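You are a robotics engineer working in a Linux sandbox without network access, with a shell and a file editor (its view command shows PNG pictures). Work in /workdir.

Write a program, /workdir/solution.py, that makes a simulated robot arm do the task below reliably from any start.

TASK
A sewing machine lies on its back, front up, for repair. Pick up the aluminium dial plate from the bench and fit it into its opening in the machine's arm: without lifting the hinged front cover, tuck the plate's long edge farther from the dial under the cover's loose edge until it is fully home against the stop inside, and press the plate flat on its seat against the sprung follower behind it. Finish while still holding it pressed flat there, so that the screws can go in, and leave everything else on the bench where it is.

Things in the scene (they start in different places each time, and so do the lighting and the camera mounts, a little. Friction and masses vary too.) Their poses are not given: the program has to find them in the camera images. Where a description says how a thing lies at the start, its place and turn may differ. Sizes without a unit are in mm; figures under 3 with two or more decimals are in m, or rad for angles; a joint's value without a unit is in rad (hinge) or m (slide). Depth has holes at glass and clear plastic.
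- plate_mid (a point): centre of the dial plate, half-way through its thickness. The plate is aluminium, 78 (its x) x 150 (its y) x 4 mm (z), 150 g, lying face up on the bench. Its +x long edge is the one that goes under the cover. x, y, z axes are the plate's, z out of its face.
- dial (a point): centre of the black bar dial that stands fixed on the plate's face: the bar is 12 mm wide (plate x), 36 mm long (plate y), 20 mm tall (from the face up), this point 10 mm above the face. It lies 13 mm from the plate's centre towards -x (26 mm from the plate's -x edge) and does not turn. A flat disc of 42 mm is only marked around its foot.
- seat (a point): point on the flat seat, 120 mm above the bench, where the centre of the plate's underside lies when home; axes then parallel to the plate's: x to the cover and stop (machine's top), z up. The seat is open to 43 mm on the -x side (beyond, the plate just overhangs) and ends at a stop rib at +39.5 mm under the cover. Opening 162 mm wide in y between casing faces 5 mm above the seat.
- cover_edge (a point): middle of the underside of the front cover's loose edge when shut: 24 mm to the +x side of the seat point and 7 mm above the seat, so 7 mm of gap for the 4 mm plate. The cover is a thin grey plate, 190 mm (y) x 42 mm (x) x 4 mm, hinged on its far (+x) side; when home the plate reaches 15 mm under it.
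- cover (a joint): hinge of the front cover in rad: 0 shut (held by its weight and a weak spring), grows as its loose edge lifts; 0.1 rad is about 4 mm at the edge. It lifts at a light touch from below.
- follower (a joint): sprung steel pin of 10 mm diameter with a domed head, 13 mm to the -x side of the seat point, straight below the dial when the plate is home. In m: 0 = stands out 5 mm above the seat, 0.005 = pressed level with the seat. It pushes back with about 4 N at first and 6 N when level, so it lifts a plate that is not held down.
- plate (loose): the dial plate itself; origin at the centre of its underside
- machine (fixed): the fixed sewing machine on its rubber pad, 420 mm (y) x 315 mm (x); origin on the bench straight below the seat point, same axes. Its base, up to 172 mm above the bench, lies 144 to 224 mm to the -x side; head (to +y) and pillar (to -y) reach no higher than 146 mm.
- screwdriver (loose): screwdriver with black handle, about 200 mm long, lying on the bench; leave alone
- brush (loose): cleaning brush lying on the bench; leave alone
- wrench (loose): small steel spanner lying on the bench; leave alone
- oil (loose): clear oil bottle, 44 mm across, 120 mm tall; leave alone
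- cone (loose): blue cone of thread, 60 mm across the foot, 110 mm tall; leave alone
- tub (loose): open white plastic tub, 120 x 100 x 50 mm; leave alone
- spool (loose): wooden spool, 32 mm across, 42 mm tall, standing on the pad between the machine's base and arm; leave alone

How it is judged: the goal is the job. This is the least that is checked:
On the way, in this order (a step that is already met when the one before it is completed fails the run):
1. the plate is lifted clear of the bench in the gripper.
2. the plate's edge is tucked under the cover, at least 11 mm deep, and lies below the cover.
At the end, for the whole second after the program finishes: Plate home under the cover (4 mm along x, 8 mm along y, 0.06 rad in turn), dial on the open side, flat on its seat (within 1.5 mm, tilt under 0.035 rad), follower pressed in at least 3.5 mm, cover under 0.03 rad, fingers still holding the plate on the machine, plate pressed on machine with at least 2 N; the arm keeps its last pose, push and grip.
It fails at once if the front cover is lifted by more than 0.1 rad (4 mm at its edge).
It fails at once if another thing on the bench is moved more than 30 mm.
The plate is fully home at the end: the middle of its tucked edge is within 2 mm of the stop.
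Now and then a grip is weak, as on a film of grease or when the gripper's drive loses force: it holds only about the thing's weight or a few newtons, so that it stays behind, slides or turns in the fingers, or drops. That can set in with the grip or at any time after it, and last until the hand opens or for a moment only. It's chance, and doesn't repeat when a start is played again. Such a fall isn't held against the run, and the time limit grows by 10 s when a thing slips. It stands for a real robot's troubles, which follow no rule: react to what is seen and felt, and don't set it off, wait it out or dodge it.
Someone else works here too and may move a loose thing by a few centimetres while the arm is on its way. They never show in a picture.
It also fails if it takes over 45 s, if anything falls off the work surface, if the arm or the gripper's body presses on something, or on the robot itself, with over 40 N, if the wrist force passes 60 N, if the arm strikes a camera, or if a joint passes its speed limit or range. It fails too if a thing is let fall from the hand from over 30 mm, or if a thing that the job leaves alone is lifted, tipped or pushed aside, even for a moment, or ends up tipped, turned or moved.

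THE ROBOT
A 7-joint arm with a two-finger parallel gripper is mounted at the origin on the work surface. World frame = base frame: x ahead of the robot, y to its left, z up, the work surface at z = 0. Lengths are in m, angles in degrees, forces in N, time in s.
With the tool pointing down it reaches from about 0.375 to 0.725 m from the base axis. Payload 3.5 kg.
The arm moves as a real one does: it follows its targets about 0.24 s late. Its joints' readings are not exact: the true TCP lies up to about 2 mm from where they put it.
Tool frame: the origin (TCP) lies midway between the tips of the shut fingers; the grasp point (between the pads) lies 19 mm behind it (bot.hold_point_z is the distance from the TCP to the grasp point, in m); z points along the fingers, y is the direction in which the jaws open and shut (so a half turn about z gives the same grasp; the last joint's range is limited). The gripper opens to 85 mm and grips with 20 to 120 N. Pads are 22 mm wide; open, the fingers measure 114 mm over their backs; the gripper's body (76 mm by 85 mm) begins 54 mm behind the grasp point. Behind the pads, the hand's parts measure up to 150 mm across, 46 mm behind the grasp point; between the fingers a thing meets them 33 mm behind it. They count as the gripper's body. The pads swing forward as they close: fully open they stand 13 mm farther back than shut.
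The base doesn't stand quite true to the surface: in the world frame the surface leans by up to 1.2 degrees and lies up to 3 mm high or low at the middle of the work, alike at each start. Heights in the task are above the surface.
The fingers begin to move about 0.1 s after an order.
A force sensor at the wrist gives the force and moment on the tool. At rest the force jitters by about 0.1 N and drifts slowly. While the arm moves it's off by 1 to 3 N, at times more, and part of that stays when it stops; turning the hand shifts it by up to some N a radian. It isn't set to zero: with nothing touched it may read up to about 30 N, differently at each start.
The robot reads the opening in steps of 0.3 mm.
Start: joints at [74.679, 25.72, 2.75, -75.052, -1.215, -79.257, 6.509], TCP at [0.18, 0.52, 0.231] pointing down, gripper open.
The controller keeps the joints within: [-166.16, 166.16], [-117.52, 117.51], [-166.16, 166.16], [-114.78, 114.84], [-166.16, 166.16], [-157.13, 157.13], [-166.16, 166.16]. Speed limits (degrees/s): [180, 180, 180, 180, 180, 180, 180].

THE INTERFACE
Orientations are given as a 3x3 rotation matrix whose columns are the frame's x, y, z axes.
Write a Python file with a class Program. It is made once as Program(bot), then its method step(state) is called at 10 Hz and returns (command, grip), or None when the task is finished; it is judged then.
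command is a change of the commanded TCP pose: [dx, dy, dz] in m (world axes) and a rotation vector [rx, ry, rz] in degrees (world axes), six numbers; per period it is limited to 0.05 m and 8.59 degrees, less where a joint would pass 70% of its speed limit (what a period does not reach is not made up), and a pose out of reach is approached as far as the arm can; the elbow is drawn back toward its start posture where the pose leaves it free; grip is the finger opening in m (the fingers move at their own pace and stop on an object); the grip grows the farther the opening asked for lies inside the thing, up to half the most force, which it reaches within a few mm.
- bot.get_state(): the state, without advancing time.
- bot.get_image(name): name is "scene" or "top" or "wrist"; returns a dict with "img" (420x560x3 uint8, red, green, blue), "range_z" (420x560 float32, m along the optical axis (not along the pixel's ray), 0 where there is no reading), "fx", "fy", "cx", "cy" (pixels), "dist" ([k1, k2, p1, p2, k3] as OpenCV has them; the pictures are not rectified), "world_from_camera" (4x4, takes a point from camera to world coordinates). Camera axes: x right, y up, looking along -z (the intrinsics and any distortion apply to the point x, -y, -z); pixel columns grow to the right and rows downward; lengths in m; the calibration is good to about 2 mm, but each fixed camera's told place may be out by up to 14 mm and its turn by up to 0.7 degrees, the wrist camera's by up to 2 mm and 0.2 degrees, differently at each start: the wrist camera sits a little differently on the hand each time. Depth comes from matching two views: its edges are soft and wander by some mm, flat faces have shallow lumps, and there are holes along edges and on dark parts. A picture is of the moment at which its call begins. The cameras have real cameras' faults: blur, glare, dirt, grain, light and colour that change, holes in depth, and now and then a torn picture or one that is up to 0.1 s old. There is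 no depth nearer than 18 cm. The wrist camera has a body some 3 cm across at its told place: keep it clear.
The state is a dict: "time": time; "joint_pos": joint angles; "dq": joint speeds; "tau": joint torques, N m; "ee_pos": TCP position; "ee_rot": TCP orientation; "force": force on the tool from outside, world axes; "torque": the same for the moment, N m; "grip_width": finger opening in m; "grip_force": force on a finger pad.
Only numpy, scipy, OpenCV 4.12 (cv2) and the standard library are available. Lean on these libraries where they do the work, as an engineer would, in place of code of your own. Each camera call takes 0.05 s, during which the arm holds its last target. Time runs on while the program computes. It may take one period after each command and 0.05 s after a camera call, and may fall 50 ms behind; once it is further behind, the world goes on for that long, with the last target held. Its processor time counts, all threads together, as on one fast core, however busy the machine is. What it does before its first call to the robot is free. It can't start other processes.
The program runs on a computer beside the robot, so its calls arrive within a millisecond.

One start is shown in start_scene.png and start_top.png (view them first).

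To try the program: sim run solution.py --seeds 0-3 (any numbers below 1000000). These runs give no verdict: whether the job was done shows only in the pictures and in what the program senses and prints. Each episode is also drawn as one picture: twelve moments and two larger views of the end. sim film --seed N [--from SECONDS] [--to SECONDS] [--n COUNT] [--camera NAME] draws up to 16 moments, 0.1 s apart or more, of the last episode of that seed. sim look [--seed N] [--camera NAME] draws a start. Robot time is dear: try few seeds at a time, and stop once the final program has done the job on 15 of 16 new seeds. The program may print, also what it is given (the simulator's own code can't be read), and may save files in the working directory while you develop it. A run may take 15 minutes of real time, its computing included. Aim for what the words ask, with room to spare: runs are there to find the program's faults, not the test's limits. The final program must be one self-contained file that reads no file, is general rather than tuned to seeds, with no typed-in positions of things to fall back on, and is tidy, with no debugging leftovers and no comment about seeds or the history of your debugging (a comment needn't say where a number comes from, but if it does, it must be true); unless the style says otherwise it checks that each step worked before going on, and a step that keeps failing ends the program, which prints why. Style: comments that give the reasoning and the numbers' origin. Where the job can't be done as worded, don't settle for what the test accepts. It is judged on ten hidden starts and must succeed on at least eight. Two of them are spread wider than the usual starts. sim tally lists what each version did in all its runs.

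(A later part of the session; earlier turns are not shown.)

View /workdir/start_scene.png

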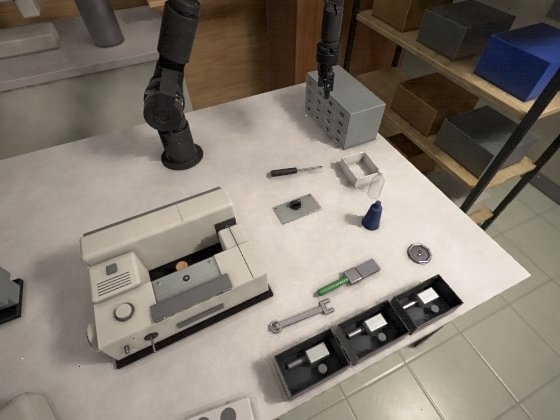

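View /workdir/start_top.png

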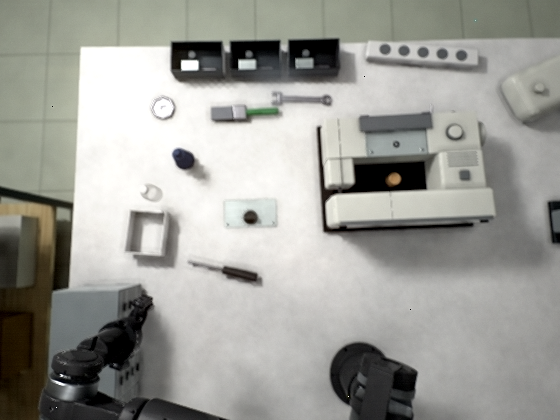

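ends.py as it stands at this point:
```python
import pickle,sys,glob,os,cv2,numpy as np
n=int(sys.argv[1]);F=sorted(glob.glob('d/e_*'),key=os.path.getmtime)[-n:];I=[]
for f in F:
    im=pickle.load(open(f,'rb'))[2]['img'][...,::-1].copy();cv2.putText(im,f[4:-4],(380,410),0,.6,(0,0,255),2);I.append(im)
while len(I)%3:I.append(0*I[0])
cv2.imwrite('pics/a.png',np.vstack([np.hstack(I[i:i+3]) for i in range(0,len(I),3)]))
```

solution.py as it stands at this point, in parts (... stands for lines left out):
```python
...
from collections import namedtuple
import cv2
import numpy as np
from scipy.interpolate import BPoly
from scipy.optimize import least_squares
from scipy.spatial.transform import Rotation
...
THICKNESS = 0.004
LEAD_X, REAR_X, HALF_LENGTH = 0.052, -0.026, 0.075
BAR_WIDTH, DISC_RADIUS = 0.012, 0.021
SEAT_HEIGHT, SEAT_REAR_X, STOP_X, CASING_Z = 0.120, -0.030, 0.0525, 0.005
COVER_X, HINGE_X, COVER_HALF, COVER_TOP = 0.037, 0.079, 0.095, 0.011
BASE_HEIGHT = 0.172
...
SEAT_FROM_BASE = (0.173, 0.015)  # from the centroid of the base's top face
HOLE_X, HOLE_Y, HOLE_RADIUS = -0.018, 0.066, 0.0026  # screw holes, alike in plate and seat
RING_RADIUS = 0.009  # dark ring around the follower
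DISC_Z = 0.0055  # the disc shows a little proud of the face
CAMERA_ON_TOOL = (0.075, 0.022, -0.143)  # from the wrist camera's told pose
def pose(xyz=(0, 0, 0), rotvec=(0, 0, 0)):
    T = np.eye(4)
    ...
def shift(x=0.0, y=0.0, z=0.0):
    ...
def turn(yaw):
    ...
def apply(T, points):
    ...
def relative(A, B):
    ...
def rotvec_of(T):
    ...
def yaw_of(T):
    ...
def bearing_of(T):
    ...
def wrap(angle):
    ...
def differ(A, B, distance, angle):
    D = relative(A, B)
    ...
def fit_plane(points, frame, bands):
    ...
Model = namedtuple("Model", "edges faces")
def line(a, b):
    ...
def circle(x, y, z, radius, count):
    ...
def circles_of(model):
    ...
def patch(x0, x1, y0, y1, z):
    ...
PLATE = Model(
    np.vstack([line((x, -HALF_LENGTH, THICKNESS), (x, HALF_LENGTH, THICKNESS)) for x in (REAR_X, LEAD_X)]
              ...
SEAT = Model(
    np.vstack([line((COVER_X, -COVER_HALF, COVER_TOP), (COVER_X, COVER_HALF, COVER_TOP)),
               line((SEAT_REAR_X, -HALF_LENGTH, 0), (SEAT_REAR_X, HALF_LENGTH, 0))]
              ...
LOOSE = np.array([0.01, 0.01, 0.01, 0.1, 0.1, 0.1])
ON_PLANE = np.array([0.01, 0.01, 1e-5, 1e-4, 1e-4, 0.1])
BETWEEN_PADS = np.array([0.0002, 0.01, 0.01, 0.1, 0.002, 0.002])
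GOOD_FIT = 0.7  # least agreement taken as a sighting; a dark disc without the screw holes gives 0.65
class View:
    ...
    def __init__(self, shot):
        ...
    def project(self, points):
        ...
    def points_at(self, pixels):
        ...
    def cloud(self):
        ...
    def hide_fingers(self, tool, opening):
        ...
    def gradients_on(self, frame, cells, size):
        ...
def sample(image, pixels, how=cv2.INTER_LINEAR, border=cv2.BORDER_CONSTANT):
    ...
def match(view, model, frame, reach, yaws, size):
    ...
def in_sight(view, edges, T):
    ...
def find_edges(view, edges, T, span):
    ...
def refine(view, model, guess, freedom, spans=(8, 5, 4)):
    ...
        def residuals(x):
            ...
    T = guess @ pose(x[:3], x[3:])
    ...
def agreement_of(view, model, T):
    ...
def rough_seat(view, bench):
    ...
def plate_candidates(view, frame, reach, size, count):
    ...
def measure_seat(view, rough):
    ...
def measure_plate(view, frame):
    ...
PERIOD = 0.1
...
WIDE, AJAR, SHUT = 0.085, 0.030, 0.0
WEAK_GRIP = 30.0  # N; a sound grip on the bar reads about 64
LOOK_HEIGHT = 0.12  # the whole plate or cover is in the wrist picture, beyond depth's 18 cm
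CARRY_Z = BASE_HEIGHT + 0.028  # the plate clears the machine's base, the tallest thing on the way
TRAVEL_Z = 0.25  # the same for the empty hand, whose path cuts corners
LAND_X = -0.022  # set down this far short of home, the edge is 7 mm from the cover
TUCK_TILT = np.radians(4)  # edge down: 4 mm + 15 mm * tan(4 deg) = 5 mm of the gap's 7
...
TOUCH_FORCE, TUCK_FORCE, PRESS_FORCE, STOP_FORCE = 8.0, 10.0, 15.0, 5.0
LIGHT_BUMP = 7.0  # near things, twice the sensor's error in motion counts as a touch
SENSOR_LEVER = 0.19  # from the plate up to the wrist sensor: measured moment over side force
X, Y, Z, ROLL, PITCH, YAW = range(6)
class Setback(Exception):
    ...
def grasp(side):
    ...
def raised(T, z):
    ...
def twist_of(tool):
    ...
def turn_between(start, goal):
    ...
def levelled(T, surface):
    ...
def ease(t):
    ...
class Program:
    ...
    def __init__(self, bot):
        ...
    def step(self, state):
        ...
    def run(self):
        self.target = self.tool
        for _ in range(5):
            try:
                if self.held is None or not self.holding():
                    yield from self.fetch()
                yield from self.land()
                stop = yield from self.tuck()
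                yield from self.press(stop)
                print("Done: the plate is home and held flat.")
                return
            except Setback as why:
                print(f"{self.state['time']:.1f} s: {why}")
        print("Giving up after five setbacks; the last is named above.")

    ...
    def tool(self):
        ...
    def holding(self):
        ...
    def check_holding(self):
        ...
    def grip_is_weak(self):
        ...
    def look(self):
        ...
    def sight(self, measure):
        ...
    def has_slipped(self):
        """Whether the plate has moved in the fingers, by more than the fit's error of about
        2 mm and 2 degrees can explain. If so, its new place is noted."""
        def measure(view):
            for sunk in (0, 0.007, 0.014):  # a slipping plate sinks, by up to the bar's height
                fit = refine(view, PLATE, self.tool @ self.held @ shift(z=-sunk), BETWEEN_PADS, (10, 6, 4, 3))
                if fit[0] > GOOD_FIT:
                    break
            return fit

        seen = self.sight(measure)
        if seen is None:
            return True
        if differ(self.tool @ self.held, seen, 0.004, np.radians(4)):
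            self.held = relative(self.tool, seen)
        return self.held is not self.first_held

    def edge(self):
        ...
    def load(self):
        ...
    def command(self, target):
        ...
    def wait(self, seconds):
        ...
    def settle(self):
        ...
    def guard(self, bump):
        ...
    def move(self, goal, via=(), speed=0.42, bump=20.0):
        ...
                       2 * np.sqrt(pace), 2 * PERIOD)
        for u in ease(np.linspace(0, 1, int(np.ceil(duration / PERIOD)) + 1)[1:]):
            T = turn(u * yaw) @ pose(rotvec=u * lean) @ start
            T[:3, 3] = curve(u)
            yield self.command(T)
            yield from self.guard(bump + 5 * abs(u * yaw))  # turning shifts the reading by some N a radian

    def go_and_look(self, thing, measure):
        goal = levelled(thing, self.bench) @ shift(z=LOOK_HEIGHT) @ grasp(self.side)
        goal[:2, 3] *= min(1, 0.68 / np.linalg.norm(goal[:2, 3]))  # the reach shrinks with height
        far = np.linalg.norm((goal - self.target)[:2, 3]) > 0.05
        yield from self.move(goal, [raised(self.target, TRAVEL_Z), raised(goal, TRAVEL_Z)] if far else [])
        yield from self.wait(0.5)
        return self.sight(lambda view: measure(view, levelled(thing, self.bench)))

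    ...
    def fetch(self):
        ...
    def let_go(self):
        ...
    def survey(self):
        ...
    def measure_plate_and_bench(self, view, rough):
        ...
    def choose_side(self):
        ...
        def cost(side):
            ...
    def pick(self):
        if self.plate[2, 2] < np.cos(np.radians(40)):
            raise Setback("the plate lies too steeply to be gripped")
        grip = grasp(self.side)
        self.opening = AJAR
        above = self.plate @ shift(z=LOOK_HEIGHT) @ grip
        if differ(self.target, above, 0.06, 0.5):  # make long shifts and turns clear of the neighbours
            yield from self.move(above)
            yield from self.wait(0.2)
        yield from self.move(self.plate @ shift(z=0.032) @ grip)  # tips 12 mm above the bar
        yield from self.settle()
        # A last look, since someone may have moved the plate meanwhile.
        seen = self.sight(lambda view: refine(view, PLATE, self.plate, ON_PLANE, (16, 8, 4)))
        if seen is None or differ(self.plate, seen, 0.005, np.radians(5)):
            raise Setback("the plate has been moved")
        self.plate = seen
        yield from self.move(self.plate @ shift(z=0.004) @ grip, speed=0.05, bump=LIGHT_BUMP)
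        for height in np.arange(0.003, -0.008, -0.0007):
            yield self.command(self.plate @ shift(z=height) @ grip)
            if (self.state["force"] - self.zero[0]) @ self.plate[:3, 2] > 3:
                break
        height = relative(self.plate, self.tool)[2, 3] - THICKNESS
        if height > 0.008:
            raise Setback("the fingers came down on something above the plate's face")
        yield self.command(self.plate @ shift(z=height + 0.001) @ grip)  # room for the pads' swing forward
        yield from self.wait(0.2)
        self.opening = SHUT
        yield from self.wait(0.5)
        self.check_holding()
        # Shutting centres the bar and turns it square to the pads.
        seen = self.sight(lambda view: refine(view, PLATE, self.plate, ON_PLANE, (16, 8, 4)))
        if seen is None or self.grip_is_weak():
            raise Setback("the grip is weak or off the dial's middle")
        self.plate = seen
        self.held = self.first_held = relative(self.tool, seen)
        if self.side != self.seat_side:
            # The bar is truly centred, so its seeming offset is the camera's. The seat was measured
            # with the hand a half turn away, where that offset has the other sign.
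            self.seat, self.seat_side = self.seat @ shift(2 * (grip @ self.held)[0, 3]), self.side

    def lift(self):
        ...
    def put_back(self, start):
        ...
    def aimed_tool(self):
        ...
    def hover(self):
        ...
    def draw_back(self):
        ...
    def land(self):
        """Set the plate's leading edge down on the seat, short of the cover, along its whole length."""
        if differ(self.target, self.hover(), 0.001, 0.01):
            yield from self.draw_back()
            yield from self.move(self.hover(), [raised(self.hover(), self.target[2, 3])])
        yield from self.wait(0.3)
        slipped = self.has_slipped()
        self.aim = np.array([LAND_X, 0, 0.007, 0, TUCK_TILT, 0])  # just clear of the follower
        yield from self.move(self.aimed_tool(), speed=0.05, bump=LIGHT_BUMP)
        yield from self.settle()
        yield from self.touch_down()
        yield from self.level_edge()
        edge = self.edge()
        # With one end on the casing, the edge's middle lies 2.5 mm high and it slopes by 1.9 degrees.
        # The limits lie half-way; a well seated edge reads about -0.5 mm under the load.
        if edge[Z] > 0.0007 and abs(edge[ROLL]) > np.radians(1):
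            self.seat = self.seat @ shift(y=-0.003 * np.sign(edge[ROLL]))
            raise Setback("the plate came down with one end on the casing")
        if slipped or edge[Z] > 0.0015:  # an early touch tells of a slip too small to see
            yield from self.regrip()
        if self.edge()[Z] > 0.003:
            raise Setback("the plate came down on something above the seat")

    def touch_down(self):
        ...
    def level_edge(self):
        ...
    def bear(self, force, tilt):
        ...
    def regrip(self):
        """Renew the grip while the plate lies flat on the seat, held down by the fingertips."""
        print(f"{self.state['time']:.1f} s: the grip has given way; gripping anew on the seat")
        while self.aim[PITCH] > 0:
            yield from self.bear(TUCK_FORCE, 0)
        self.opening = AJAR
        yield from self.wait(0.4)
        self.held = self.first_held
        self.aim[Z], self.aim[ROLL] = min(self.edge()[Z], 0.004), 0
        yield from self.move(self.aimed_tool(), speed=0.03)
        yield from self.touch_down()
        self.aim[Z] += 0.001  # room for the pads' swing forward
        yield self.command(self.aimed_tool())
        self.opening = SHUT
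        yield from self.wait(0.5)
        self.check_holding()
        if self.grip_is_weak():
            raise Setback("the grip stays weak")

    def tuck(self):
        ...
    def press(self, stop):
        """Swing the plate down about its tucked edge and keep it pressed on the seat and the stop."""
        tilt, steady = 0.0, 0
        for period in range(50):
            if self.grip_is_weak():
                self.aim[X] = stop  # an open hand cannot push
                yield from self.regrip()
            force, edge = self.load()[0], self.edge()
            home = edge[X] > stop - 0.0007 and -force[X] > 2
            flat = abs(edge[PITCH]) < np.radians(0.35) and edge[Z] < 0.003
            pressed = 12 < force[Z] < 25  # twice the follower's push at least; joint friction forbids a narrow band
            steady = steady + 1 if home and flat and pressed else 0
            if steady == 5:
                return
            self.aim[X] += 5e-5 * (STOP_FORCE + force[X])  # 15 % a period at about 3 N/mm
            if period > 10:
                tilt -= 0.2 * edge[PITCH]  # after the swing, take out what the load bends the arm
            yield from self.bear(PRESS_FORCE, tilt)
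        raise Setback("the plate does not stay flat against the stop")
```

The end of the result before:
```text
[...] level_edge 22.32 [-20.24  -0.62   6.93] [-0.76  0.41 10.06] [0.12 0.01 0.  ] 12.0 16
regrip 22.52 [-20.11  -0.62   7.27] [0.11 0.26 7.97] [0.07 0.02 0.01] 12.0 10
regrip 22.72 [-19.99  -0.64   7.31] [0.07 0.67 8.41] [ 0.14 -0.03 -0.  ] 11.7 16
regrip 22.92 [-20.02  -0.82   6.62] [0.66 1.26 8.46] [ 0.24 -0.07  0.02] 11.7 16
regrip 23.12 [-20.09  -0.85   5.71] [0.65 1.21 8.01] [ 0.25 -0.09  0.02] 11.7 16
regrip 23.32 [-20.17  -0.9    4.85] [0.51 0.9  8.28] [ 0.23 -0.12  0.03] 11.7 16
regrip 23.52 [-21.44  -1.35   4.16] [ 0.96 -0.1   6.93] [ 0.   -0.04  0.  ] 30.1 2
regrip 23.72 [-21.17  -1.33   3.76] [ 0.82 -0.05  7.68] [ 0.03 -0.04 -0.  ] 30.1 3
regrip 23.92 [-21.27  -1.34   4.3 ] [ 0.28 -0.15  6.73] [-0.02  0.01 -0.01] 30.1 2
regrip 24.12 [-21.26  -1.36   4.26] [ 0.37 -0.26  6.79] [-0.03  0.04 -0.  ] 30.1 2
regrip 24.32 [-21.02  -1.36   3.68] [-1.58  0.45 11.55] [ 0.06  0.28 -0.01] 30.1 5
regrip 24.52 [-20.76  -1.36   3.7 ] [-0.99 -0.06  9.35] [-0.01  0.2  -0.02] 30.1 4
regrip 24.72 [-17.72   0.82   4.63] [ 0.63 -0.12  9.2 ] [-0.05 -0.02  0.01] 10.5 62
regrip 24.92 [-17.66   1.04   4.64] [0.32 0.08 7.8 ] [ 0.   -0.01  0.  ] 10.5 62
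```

```bash
cd /workdir; python3 - <<'E'
s=open('p2.py').read()
def r(a,b):
    global s
    assert s.count(a)==1,a
    s=s.replace(a,b)
r('''        self.opening = SHUT
        yield from self.wait(0.5)
        self.check_holding()
        if self.grip_is_weak():
            raise Setback("the grip stays weak")
''','''        yield from self.shut()
''')
r('''        self.opening = SHUT
        yield from self.wait(0.5)
        self.check_holding()
''','''        yield from self.shut()
''')
r('''        if seen is None or self.grip_is_weak():
            raise Setback("the grip is weak or off the dial's middle")''','''        if seen is None:
            raise Setback("the gripped plate is not where it should be in the fingers")''')
r('''    def go_and_look(''','''    def shut(self):
        """Grip the dial of a plate that lies supported, so that a weak grip can be made anew at once."""
        for _ in range(3):
            self.opening = SHUT
            yield from self.wait(0.5)
            self.check_holding()
            if not self.grip_is_weak():
                return
            self.report("the grip feels weak; opening again")
            self.opening = AJAR
            yield from self.wait(0.5)
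        raise Setback("the grip stays weak")

    def go_and_look(''')
r('''print(f"{self.state['time']:.1f} s: {why}")''','self.report(why)')
r('''print(f"{self.state['time']:.1f} s: the grip has''','self.report("the grip has')
r('print("Done: the plate is home and held flat.")','self.report("done: the plate is home and held flat")')
r('''        print("Giving up after five setbacks; the last is named above.")
''','''        self.report("giving up after the five setbacks named above")

    def report(self, event):
        print(f"{self.state['time']:.1f} s: {event}")
''')
r('''            pressed = 12 < force[Z] < 25  # twice the follower's push at least; joint friction forbids a narrow band
''','''            # At least twice the follower's push; the joints' friction forbids a narrow band.
            pressed = 12 < force[Z] < 25
''')
r('''        # The limits lie half-way; a well''','''        # The limits lie about half-way, as a well''')
open('p2.py','w').write(s)
E
cat p1.py p2.py > solution.py; cat solution.py dbg.py > t.py; sed -n '/^# -* acting/,$p' solution.py; awk 'length>118' solution.py
```

```bash
cd /workdir; sim run solution.py --seeds 200-207
cat > fin.py <<'E'
import sys,glob,cv2,numpy as np
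a=int(sys.argv[1]);I=[]
for s in range(a,a+8):
    im=cv2.imread(sorted(glob.glob(f'pics/film_*_{s}.png'))[-1])[675:];cv2.putText(im,str(s),(10,60),0,1,(0,0,255),2);I.append(cv2.resize(im,None,fx=.82,fy=.82,interpolation=cv2.INTER_AREA))
cv2.imwrite('pics/a.png',np.vstack([np.hstack(I[i:i+2]) for i in range(0,8,2)]))
E
python3 fin.py 200
```

View /workdir/pics/a.png

```text
# ---------------------------------------------------------------- acting

PERIOD = 0.1
# Openings: out of the camera's way; 9 mm beside the bar and still clear of the cover; gripping.
WIDE, AJAR, SHUT = 0.085, 0.030, 0.0
WEAK_GRIP = 30.0  # N; a sound grip on the bar reads about 64
LOOK_HEIGHT = 0.12  # the whole plate or cover is in the wrist picture, beyond depth's 18 cm
CARRY_Z = BASE_HEIGHT + 0.028  # the plate clears the machine's base, the tallest thing on the way
TRAVEL_Z = 0.25  # the same for the empty hand, whose path cuts corners
LAND_X = -0.022  # set down this far short of home, the edge is 7 mm from the cover
TUCK_TILT = np.radians(4)  # edge down: 4 mm + 15 mm * tan(4 deg) = 5 mm of the gap's 7
# Forces in N. The follower takes up to 6 and the sensor may be a few out; the rest is on the seat.
TOUCH_FORCE, TUCK_FORCE, PRESS_FORCE, STOP_FORCE = 8.0, 10.0, 15.0, 5.0
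LIGHT_BUMP = 7.0  # near things, twice the sensor's error in motion counts as a touch
SENSOR_LEVER = 0.19  # from the plate up to the wrist sensor: measured moment over side force
X, Y, Z, ROLL, PITCH, YAW = range(6)


class Setback(Exception):
    """A step did not work; the job is taken up again from whatever is then seen and felt."""


def grasp(side):
    """The tool in the plate's frame: fingertips on the face, camera over the +y or the -y end.
    Resting on the face, the tips hold the plate down however weak the grip."""
    return shift(z=THICKNESS) @ turn(side * np.pi / 2) @ pose(rotvec=(np.pi, 0, 0))


def raised(T, z):
    return shift(z=z - T[2, 3]) @ T


def twist_of(tool):
    """Roughly the last joint's angle: the tool's turn relative to the arm's bearing."""
    return wrap(yaw_of(tool) - bearing_of(tool))


def turn_between(start, goal):
    """The turn about z between two tool poses that does not take the last joint through its limit."""
    return twist_of(goal) - twist_of(start) + wrap(bearing_of(goal) - bearing_of(start))


def levelled(T, surface):
    """The pose turned the shortest way to lie parallel to the surface."""
    result = pose(rotvec=np.cross(T[:3, 2], surface[:3, 2])) @ T
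    result[:3, 3] = T[:3, 3]
    return result


def ease(t):
    """Smooth start and stop; the top speed is 1.5 times the mean."""
    return t * t * (3 - 2 * t)


class Program:
    """The job is written as generators that yield one (command, grip) per period."""

    def __init__(self, bot):
        self.bot = bot
        self.state = None
        self.target = None  # the commanded tool pose, summed up from the commands
        self.opening = WIDE
        self.bench = self.seat = None
        self.plate = None  # where the plate was last seen lying; None when that is unknown
        self.looked_in_vain = []  # places where a closer look showed no plate
        self.side = self.seat_side = None  # side of the grasp, and that from which the seat was measured
        self.held = self.first_held = None  # the plate in the tool's frame, now and when gripped
        self.aim = np.zeros(6)  # commanded pose of the plate's leading edge, relative to home
        self.zero = None  # force and moment with nothing touched
        self.start_force = None  # the force when the last move began
        self.script = self.run()

    def step(self, state):
        self.state = state
        return next(self.script, None)

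    def run(self):
        self.target = self.tool
        for _ in range(5):
            try:
                if self.held is None or not self.holding():
                    yield from self.fetch()
                yield from self.land()
                stop = yield from self.tuck()
                yield from self.press(stop)
                self.report("done: the plate is home and held flat")
                return
            except Setback as why:
                self.report(why)
        self.report("giving up after the five setbacks named above")

    def report(self, event):
        print(f"{self.state['time']:.1f} s: {event}")

    # ------------------------------------------------------------ sensing

    @property
    def tool(self):
        T = shift(*self.state["ee_pos"])
        T[:3, :3] = self.state["ee_rot"]
        return T

    def holding(self):
        """Whether the bar is between the pads, even if askew."""
        return self.opening == SHUT and BAR_WIDTH / 3 < self.state["grip_width"] < 2 * BAR_WIDTH

    def check_holding(self):
        if not self.holding():
            self.held = None
            if np.linalg.norm((self.tool - self.plate)[:2, 3]) > 0.03:
                self.plate = None  # it did not just stay behind
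            raise Setback("the plate is not in the fingers")

    def grip_is_weak(self):
        return self.state["grip_force"] < WEAK_GRIP

    def look(self):
        self.state = self.bot.get_state()
        view = View(self.bot.get_image("wrist"))
        view.hide_fingers(self.tool, self.state["grip_width"])
        return view

    def sight(self, measure):
        """The pose that measure finds in a wrist picture, or None. One picture may be torn."""
        for _ in range(3):
            agreement, T = measure(self.look())
            if agreement > GOOD_FIT:
                return T
        return None

    def has_slipped(self):
        """Whether the plate has moved in the fingers, by more than the fit's error of about
        2 mm and 2 degrees can explain. If so, its new place is noted."""
        def measure(view):
            for sunk in (0, 0.007, 0.014):  # a slipping plate sinks, by up to the bar's height
                fit = refine(view, PLATE, self.tool @ self.held @ shift(z=-sunk), BETWEEN_PADS, (10, 6, 4, 3))
                if fit[0] > GOOD_FIT:
                    break
            return fit

        seen = self.sight(measure)
        if seen is None:
            return True
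        if differ(self.tool @ self.held, seen, 0.004, np.radians(4)):
            self.held = relative(self.tool, seen)
        return self.held is not self.first_held

    def edge(self):
        """Measured pose of the plate's leading edge, in the terms of self.aim."""
        T = relative(self.seat @ shift(LEAD_X), self.tool @ self.held @ shift(LEAD_X))
        return np.r_[T[:3, 3], rotvec_of(T)]

    def load(self):
        """Force and moment of the machine on the plate, in the seat's axes."""
        return (np.array([self.state["force"], self.state["torque"]]) - self.zero) @ self.seat[:3, :3]

    # ------------------------------------------------------------ moving

    def command(self, target):
        rotation = np.degrees(rotvec_of(target @ np.linalg.inv(self.target)))
        change = np.r_[target[:3, 3] - self.target[:3, 3], rotation]
        self.target = target
        return change, self.opening

    def wait(self, seconds):
        for _ in range(round(seconds / PERIOD)):
            yield self.command(self.target)

    def settle(self):
        """Come to rest in the air and zero the force sensor. The arm then stands at its true
        target, which corrects any part of a command that the controller did not take."""
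        readings = []
        for _ in range(6):
            yield from self.wait(PERIOD)
            yield from self.guard(LIGHT_BUMP)  # the lagging arm is still on its way
            readings.append([self.state["force"], self.state["torque"]])
        self.zero = np.mean(readings[3:], axis=0)
        self.target = self.tool

    def guard(self, bump):
        """Stop and back off if the plate is lost or the force has changed by more than bump since
        the last move began."""
        bumped = np.linalg.norm(self.state["force"] - self.start_force) > bump
        if bumped or (self.opening == SHUT and not self.holding()):
            yield self.command(raised(self.tool if bumped else self.target, self.tool[2, 3] + 0.005))
            yield from self.wait(0.2)
            if self.opening == SHUT:
                self.check_holding()
            raise Setback("the hand met something on its way")

    def move(self, goal, via=(), speed=0.42, bump=20.0):
        """Go along a Bezier curve drawn towards the via poses, guarded all the way."""
        start, self.start_force = self.target, self.state["force"]
        curve = BPoly(np.array([T[:3, 3] for T in (start, *via, goal)])[:, None], [0, 1])
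        twist = twist_of(goal) - twist_of(start)
        yaw = turn_between(start, goal)
        lean = rotvec_of(turn(-yaw) @ goal @ np.linalg.inv(start))
        pace = 50 * np.linalg.norm(np.diff(curve(ease(np.linspace(0, 1, 51))), axis=0), axis=1).max()
        # Within a command's 1.5 rad/s, a joint's 2.2 rad/s, and about 1.5 m/s^2.
        duration = max(pace / speed, 1.5 * np.linalg.norm([yaw, *lean]) / 1.4, 1.5 * abs(twist) / 1.9,
                       2 * np.sqrt(pace), 2 * PERIOD)
        for u in ease(np.linspace(0, 1, int(np.ceil(duration / PERIOD)) + 1)[1:]):
            T = turn(u * yaw) @ pose(rotvec=u * lean) @ start
            T[:3, 3] = curve(u)
            yield self.command(T)
            yield from self.guard(bump + 5 * abs(u * yaw))  # turning shifts the reading by some N a radian

    def shut(self):
        """Grip the dial of a plate that lies supported, so that a weak grip can be made anew at once."""
        for _ in range(3):
            self.opening = SHUT
            yield from self.wait(0.5)
            self.check_holding()
            if not self.grip_is_weak():
                return
            self.report("the grip feels weak; opening again")
            self.opening = AJAR
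            yield from self.wait(0.5)
        raise Setback("the grip stays weak")

    def go_and_look(self, thing, measure):
        goal = levelled(thing, self.bench) @ shift(z=LOOK_HEIGHT) @ grasp(self.side)
        goal[:2, 3] *= min(1, 0.68 / np.linalg.norm(goal[:2, 3]))  # the reach shrinks with height
        far = np.linalg.norm((goal - self.target)[:2, 3]) > 0.05
        yield from self.move(goal, [raised(self.target, TRAVEL_Z), raised(goal, TRAVEL_Z)] if far else [])
        yield from self.wait(0.5)
        return self.sight(lambda view: measure(view, levelled(thing, self.bench)))

    # ------------------------------------------------------------ fetching the plate

    def fetch(self):
        """From an empty hand to holding the plate above the machine's arm."""
        yield from self.let_go()
        if self.seat is None or self.plate is None:
            if self.side is not None:
                yield from self.move(raised(self.target, TRAVEL_Z))
                yield from self.wait(0.3)
            self.survey()
        self.choose_side()
        if self.seat_side is None:
            # Measured with the hand turned as it will be in the end, the camera's own offset is the
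            # same in the seat's pose and in the held plate's, and drops out.
            self.seat = yield from self.go_and_look(self.seat, measure_seat)
            if self.seat is None:
                raise Setback("the seat does not show in the wrist picture")
            self.seat_side = self.side
        rough = self.plate
        self.plate = yield from self.go_and_look(rough, self.measure_plate_and_bench)
        if self.plate is None:
            self.looked_in_vain.append(rough[:2, 3])
            raise Setback("the plate does not show in the wrist picture")
        self.choose_side()
        yield from self.pick()
        yield from self.lift()

    def let_go(self):
        self.held = None
        if self.opening != WIDE:
            self.opening = AJAR
            yield from self.wait(0.4)
            if self.target[2, 3] < BASE_HEIGHT:
                yield from self.move(self.target @ shift(z=-0.04), bump=np.inf)
            self.opening = WIDE

    def survey(self):
        """Rough poses of bench, seat and plate. Once the hand has been at work the plate may also
        lie on the machine, or be hidden from the fixed cameras by the arm."""
        views = [View(self.bot.get_image(name)) for name in ("top", "scene")]
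        # Each camera is given its own bench plane, which takes out its error in height and lean.
        benches = [fit_plane(view.cloud(), np.eye(4), (0.04, 0.015, 0.008, 0.004)) for view in views]
        for view, bench in zip(views, benches):
            if self.seat is None:
                self.bench, self.seat = np.eye(4), rough_seat(view, bench)
        if self.seat is None:
            raise Setback("the machine does not show in the fixed cameras")
        if self.seat_side is None:
            self.seat = raised(levelled(self.seat, self.bench), SEAT_HEIGHT)
        # The square searched takes in what the arm can reach on its side of the bench.
        centre, reach, heights = shift(0.5), 0.7, [0]
        if self.first_held is not None:  # a dropped plate lies near the hand
            centre, reach, heights = shift(*self.tool[:2, 3]), 0.35, [0, SEAT_HEIGHT + CASING_Z]
            views.append(self.look())
            benches.append(self.bench)
        found = []
        for view, bench in zip(views, benches):
            for height in heights:
                for score, T in plate_candidates(view, bench @ centre @ shift(z=height), reach, 0.003, 4):
                    misses = sum(np.linalg.norm(T[:2, 3] - place) < 0.04 for place in self.looked_in_vain)
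                    found.append((score * 0.7 ** misses, raised(T, height)))
        score, plate = max(found, key=lambda candidate: candidate[0])
        if score < 0.25:  # the plate scores about 0.5 to 0.7, most clutter about 0.2
            raise Setback("the plate does not show face up in any camera")
        self.plate = plate

    def measure_plate_and_bench(self, view, rough):
        """The wide bench gives the lean more exactly than the small plate or seat do."""
        agreement, plate = measure_plate(view, rough)
        if agreement > GOOD_FIT and plate[2, 3] < 0.015:
            self.bench = fit_plane(view.cloud(), self.bench, (0.02, 0.008, 0.003, 0.002, 0.0015))
            self.seat = levelled(self.seat, self.bench)
            if plate[:3, 2] @ self.bench[:3, 2] > np.cos(np.radians(1.5)):
                plate = levelled(plate, self.bench)
        return agreement, plate

    def choose_side(self):
        """Of the two grasps a half turn apart, the one that needs less turning on the way to the seat,
        provided that it keeps the last joint in range and the camera off the machine's base."""
        def cost(side):
            tool = self.plate @ grasp(side)
            x, y, z = apply(relative(self.seat, tool), CAMERA_ON_TOOL)
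            near_base = -0.24 < x < -0.10 and abs(y + SEAT_FROM_BASE[1]) < 0.225 and z < 0.08
            return (abs(twist_of(tool) - twist_of(self.seat @ grasp(side))) + 1.5 * (side != self.seat_side)
                    + 10 * near_base + 20 * (abs(twist_of(tool)) > np.radians(148)))

        self.side = min((1, -1), key=cost)

    def pick(self):
        if self.plate[2, 2] < np.cos(np.radians(40)):
            raise Setback("the plate lies too steeply to be gripped")
        grip = grasp(self.side)
        self.opening = AJAR
        above = self.plate @ shift(z=LOOK_HEIGHT) @ grip
        if differ(self.target, above, 0.06, 0.5):  # make long shifts and turns clear of the neighbours
            yield from self.move(above)
            yield from self.wait(0.2)
        yield from self.move(self.plate @ shift(z=0.032) @ grip)  # tips 12 mm above the bar
        yield from self.settle()
        # A last look, since someone may have moved the plate meanwhile.
        seen = self.sight(lambda view: refine(view, PLATE, self.plate, ON_PLANE, (16, 8, 4)))
        if seen is None or differ(self.plate, seen, 0.005, np.radians(5)):
            raise Setback("the plate has been moved")
        self.plate = seen
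        yield from self.move(self.plate @ shift(z=0.004) @ grip, speed=0.05, bump=LIGHT_BUMP)
        for height in np.arange(0.003, -0.008, -0.0007):
            yield self.command(self.plate @ shift(z=height) @ grip)
            if (self.state["force"] - self.zero[0]) @ self.plate[:3, 2] > 3:
                break
        height = relative(self.plate, self.tool)[2, 3] - THICKNESS
        if height > 0.008:
            raise Setback("the fingers came down on something above the plate's face")
        yield self.command(self.plate @ shift(z=height + 0.001) @ grip)  # room for the pads' swing forward
        yield from self.wait(0.2)
        yield from self.shut()
        # Shutting centres the bar and turns it square to the pads.
        seen = self.sight(lambda view: refine(view, PLATE, self.plate, ON_PLANE, (16, 8, 4)))
        if seen is None:
            raise Setback("the gripped plate is not where it should be in the fingers")
        self.plate = seen
        self.held = self.first_held = relative(self.tool, seen)
        if self.side != self.seat_side:
            # The bar is truly centred, so its seeming offset is the camera's. The seat was measured
            # with the hand a half turn away, where that offset has the other sign.
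            self.seat, self.seat_side = self.seat @ shift(2 * (grip @ self.held)[0, 3]), self.side

    def lift(self):
        """Lift, checking the grip just above the bench and again before leaving the spot, and carry."""
        start = self.target
        if start[2, 3] > SEAT_HEIGHT - 0.02:
            return  # it lies on the machine already
        for z in (start[2, 3] + 0.02, CARRY_Z):
            yield from self.move(raised(start, z), bump=35.0)  # the tips' own push goes as it lifts
            yield from self.wait(0.2)
            if self.has_slipped() or self.grip_is_weak():
                yield from self.put_back(start)
                raise Setback("the plate slipped in the fingers and was put back")
        # A plate that drops at the machine's edge topples, so cross it at full speed: any turn beyond
        # the 1.4 rad that the crossing has time for is made here.
        yaw = turn_between(self.target, self.hover())
        if abs(yaw) > 1.7:
            yield from self.move(self.target @ turn(1.4 * np.sign(yaw) - yaw))  # the tool's z points down
        # Come in along the machine's arm, so that a plate that drops does not fall on the spool.
        end = np.sign(relative(self.seat, start)[1, 3])
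        via = [raised(self.seat @ shift(y=end * y), CARRY_Z) for y in (0.28, 0.1)]
        yield from self.move(self.hover(), via)

    def put_back(self, start):
        """Lower the plate onto the spot it came from, the last part by feel: it may hang 20 mm low."""
        yield from self.move(shift(z=0.022) @ start)
        yield from self.settle()
        while self.load()[0, Z] < 4 and self.target[2, 3] > start[2, 3]:
            yield self.command(shift(z=-0.0015) @ self.target)
        yield self.command(self.tool)
        self.held = None

    # ------------------------------------------------------------ fitting the plate

    def aimed_tool(self):
        edge = self.seat @ shift(LEAD_X) @ pose(self.aim[:3], self.aim[3:])
        return edge @ shift(-LEAD_X) @ np.linalg.inv(self.held)

    def hover(self):
        """Above the landing place, high enough for a plate that has sunk in the fingers."""
        return self.seat @ shift(LAND_X, 0, 0.03) @ np.linalg.inv(self.held)

    def draw_back(self):
        """If the plate is down on the machine, bring it out from under the cover, then up."""
        plate = relative(self.seat, self.tool @ self.held)
        if plate[2, 3] > 0.02:
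            return
        corners = apply(plate, [(x, y, 0) for x in (REAR_X, LEAD_X) for y in (-HALF_LENGTH, HALF_LENGTH)])
        in_opening = corners[(abs(corners[:, 1]) < COVER_HALF) & (abs(corners[:, 2]) < 0.008)]
        back = max(in_opening[:, 0] - COVER_X + 0.005, default=0)
        if back > 0:
            yield from self.move(shift(*-back * self.seat[:3, 0]) @ self.tool, speed=0.04, bump=np.inf)
            yield from self.wait(0.3)
        height = self.seat[2, 3] + 0.04 if plate[2, 3] > -0.02 else CARRY_Z
        yield from self.move(raised(self.target, height), bump=35.0)

    def land(self):
        """Set the plate's leading edge down on the seat, short of the cover, along its whole length."""
        if differ(self.target, self.hover(), 0.001, 0.01):
            yield from self.draw_back()
            yield from self.move(self.hover(), [raised(self.hover(), self.target[2, 3])])
        yield from self.wait(0.3)
        slipped = self.has_slipped()
        self.aim = np.array([LAND_X, 0, 0.007, 0, TUCK_TILT, 0])  # just clear of the follower
        yield from self.move(self.aimed_tool(), speed=0.05, bump=LIGHT_BUMP)
        yield from self.settle()
        yield from self.touch_down()
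        yield from self.level_edge()
        edge = self.edge()
        # With one end on the casing, the edge's middle lies 2.5 mm high and it slopes by 1.9 degrees.
        # The limits lie about half-way, as a well seated edge reads about -0.5 mm under the load.
        if edge[Z] > 0.0007 and abs(edge[ROLL]) > np.radians(1):
            self.seat = self.seat @ shift(y=-0.003 * np.sign(edge[ROLL]))
            raise Setback("the plate came down with one end on the casing")
        if slipped or edge[Z] > 0.0015:  # an early touch tells of a slip too small to see
            yield from self.regrip()
        if self.edge()[Z] > 0.003:
            raise Setback("the plate came down on something above the seat")

    def touch_down(self):
        """Down through the follower's spring until the seat is felt. A plate that has sunk in a weak
        grip slides back first, so the fingertips decide when the seat has been missed."""
        while self.load()[0, Z] < TOUCH_FORCE:
            if relative(self.seat, self.target)[2, 3] < -0.005:
                raise Setback("no seat was felt under the plate")
            self.aim[Z] -= 0.0007
            yield self.command(self.aimed_tool())
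        self.aim[Z] = self.edge()[Z] - 0.0014  # the arm gives 1 to 2 mm under 10 N

    def level_edge(self):
        """Roll until the edge bears evenly. One corner alone gives 75 mm * 5 N = 0.4 N m or more."""
        even = 0
        for _ in range(30):
            force, moment = self.load()
            uneven = moment[X] - SENSOR_LEVER * force[Y]
            even = even + 1 if abs(uneven) < 0.25 and force[Z] > TOUCH_FORCE else 0
            if even == 3:
                return
            if abs(uneven) > 0.2:
                self.aim[ROLL] += 0.003 * np.sign(uneven)
                self.aim[Z] -= 0.003 * HALF_LENGTH * (force[Z] < PRESS_FORCE)  # keep the corner down
            yield from self.bear(PRESS_FORCE, TUCK_TILT)
        raise Setback("the plate's edge does not bear evenly on the seat")

    def bear(self, force, tilt):
        """One period of pressing down with the force while pitching towards the tilt.
        At 10 N/mm the gain takes out 15 % of the error a period, which the arm's lag allows."""
        self.check_holding()
        self.aim[Z] += 1.5e-5 * (self.load()[0, Z] - force)
        self.aim[PITCH] += np.clip(tilt - self.aim[PITCH], -0.009, 0.009)
        yield self.command(self.aimed_tool())

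    def regrip(self):
        """Renew the grip while the plate lies flat on the seat, held down by the fingertips."""
        self.report("the grip has given way; gripping anew on the seat")
        while self.aim[PITCH] > 0:
            yield from self.bear(TUCK_FORCE, 0)
        self.opening = AJAR
        yield from self.wait(0.4)
        self.held = self.first_held
        self.aim[Z], self.aim[ROLL] = min(self.edge()[Z], 0.004), 0
        yield from self.move(self.aimed_tool(), speed=0.03)
        yield from self.touch_down()
        self.aim[Z] += 0.001  # room for the pads' swing forward
        yield self.command(self.aimed_tool())
        yield from self.shut()

    def tuck(self):
        """Slide the edge along the seat under the cover until it meets the stop; returns where."""
        before = self.edge()[X]
        while self.aim[X] < 0.012:
            if self.grip_is_weak():
                yield from self.regrip()
            x, resistance = self.edge()[X], -self.load()[0, X]
            # The cover's edge would be met 15 mm sooner, so within 4 mm it can only be the stop.
            if x > STOP_X - LEAD_X - 0.004 and resistance > 7 and x - before < 0.0002:
                return x
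            if resistance > 13:
                raise Setback(f"the plate's edge is caught {-1000 * x:.0f} mm short of home")
            before = x
            self.aim[X] += 0.0014 if self.aim[X] < -0.002 else 0.0006
            yield from self.bear(TUCK_FORCE, TUCK_TILT)
        raise Setback("no stop was felt")

    def press(self, stop):
        """Swing the plate down about its tucked edge and keep it pressed on the seat and the stop."""
        tilt, steady = 0.0, 0
        for period in range(50):
            if self.grip_is_weak():
                self.aim[X] = stop  # an open hand cannot push
                yield from self.regrip()
            force, edge = self.load()[0], self.edge()
            home = edge[X] > stop - 0.0007 and -force[X] > 2
            flat = abs(edge[PITCH]) < np.radians(0.35) and edge[Z] < 0.003
            # At least twice the follower's push; the joints' friction forbids a narrow band.
            pressed = 12 < force[Z] < 25
            steady = steady + 1 if home and flat and pressed else 0
            if steady == 5:
                return
            self.aim[X] += 5e-5 * (STOP_FORCE + force[X])  # 15 % a period at about 3 N/mm
            if period > 10:
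                tilt -= 0.2 * edge[PITCH]  # after the swing, take out what the load bends the arm
            yield from self.bear(PRESS_FORCE, tilt)
        raise Setback("the plate does not stay flat against the stop")
```

```text
seed 200: ran (25.27 s, 0.72 s of it while the program computed)
  peaks (forces smoothed over 0.04 s; joint_speed as a share of its limit): {'wrist_N': 27.19, 'joint_speed': 0.52}
  printed:
    24.0 s: done: the plate is home and held flat
seed 201: ran (24.3 s, 0.65 s of it while the program computed)
  peaks (forces smoothed over 0.04 s; joint_speed as a share of its limit): {'wrist_N': 25.95, 'joint_speed': 0.34}
  printed:
    23.0 s: done: the plate is home and held flat
seed 202: ran (24.89 s, 0.74 s of it while the program computed)
  peaks (forces smoothed over 0.04 s; joint_speed as a share of its limit): {'wrist_N': 25.81, 'joint_speed': 0.66}
  printed:
    23.6 s: done: the plate is home and held flat
seed 203: ran (25.33 s, 0.68 s of it while the program computed)
  peaks (forces smoothed over 0.04 s; joint_speed as a share of its limit): {'wrist_N': 27.12, 'joint_speed': 0.38}; upsets: ['plate was moved 23 mm at 7.2 s']
  printed:
    24.0 s: done: the plate is home and held flat
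seed 204: ran (25.53 s, 0.68 s of it while the program computed)
  peaks (forces smoothed over 0.04 s; joint_speed as a share of its limit): {'wrist_N': 27.28, 'joint_speed': 0.65}
  printed:
    24.2 s: done: the plate is home and held flat
seed 205: ran (25.6 s, 0.75 s of it while the program computed)
  peaks (forces smoothed over 0.04 s; joint_speed as a share of its limit): {'wrist_N': 29.3, 'joint_speed': 0.55}; upsets: ['plate was moved 21 mm at 7.2 s']
  printed:
    24.3 s: done: the plate is home and held flat
seed 206: ran (27.46 s, 0.71 s of it while the program computed)
  peaks (forces smoothed over 0.04 s; joint_speed as a share of its limit): {'wrist_N': 25.07, 'joint_speed': 0.41}; upsets: ['plate was moved 22 mm at 8.2 s']
  printed:
    26.2 s: done: the plate is home and held flat
seed 207: ran (27.89 s, 0.74 s of it while the program computed)
  peaks (forces smoothed over 0.04 s; joint_speed as a share of its limit): {'wrist_N': 25.77, 'joint_speed': 0.4}; upsets: ['plate was moved 16 mm at 7.4 s']
  printed:
    26.6 s: done: the plate is home and held flat
seed 200 drawn, picture: /workdir/pics/film_46_200.png
seed 201 drawn, picture: /workdir/pics/film_46_201.png
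seed 202 drawn, picture: /workdir/pics/film_46_202.png
seed 203 drawn, picture: /workdir/pics/film_46_203.png
seed 204 drawn, picture: /workdir/pics/film_46_204.png
seed 205 drawn, picture: /workdir/pics/film_46_205.png
seed 206 drawn, picture: /workdir/pics/film_46_206.png
seed 207 drawn, picture: /workdir/pics/film_46_207.png
8 run
```

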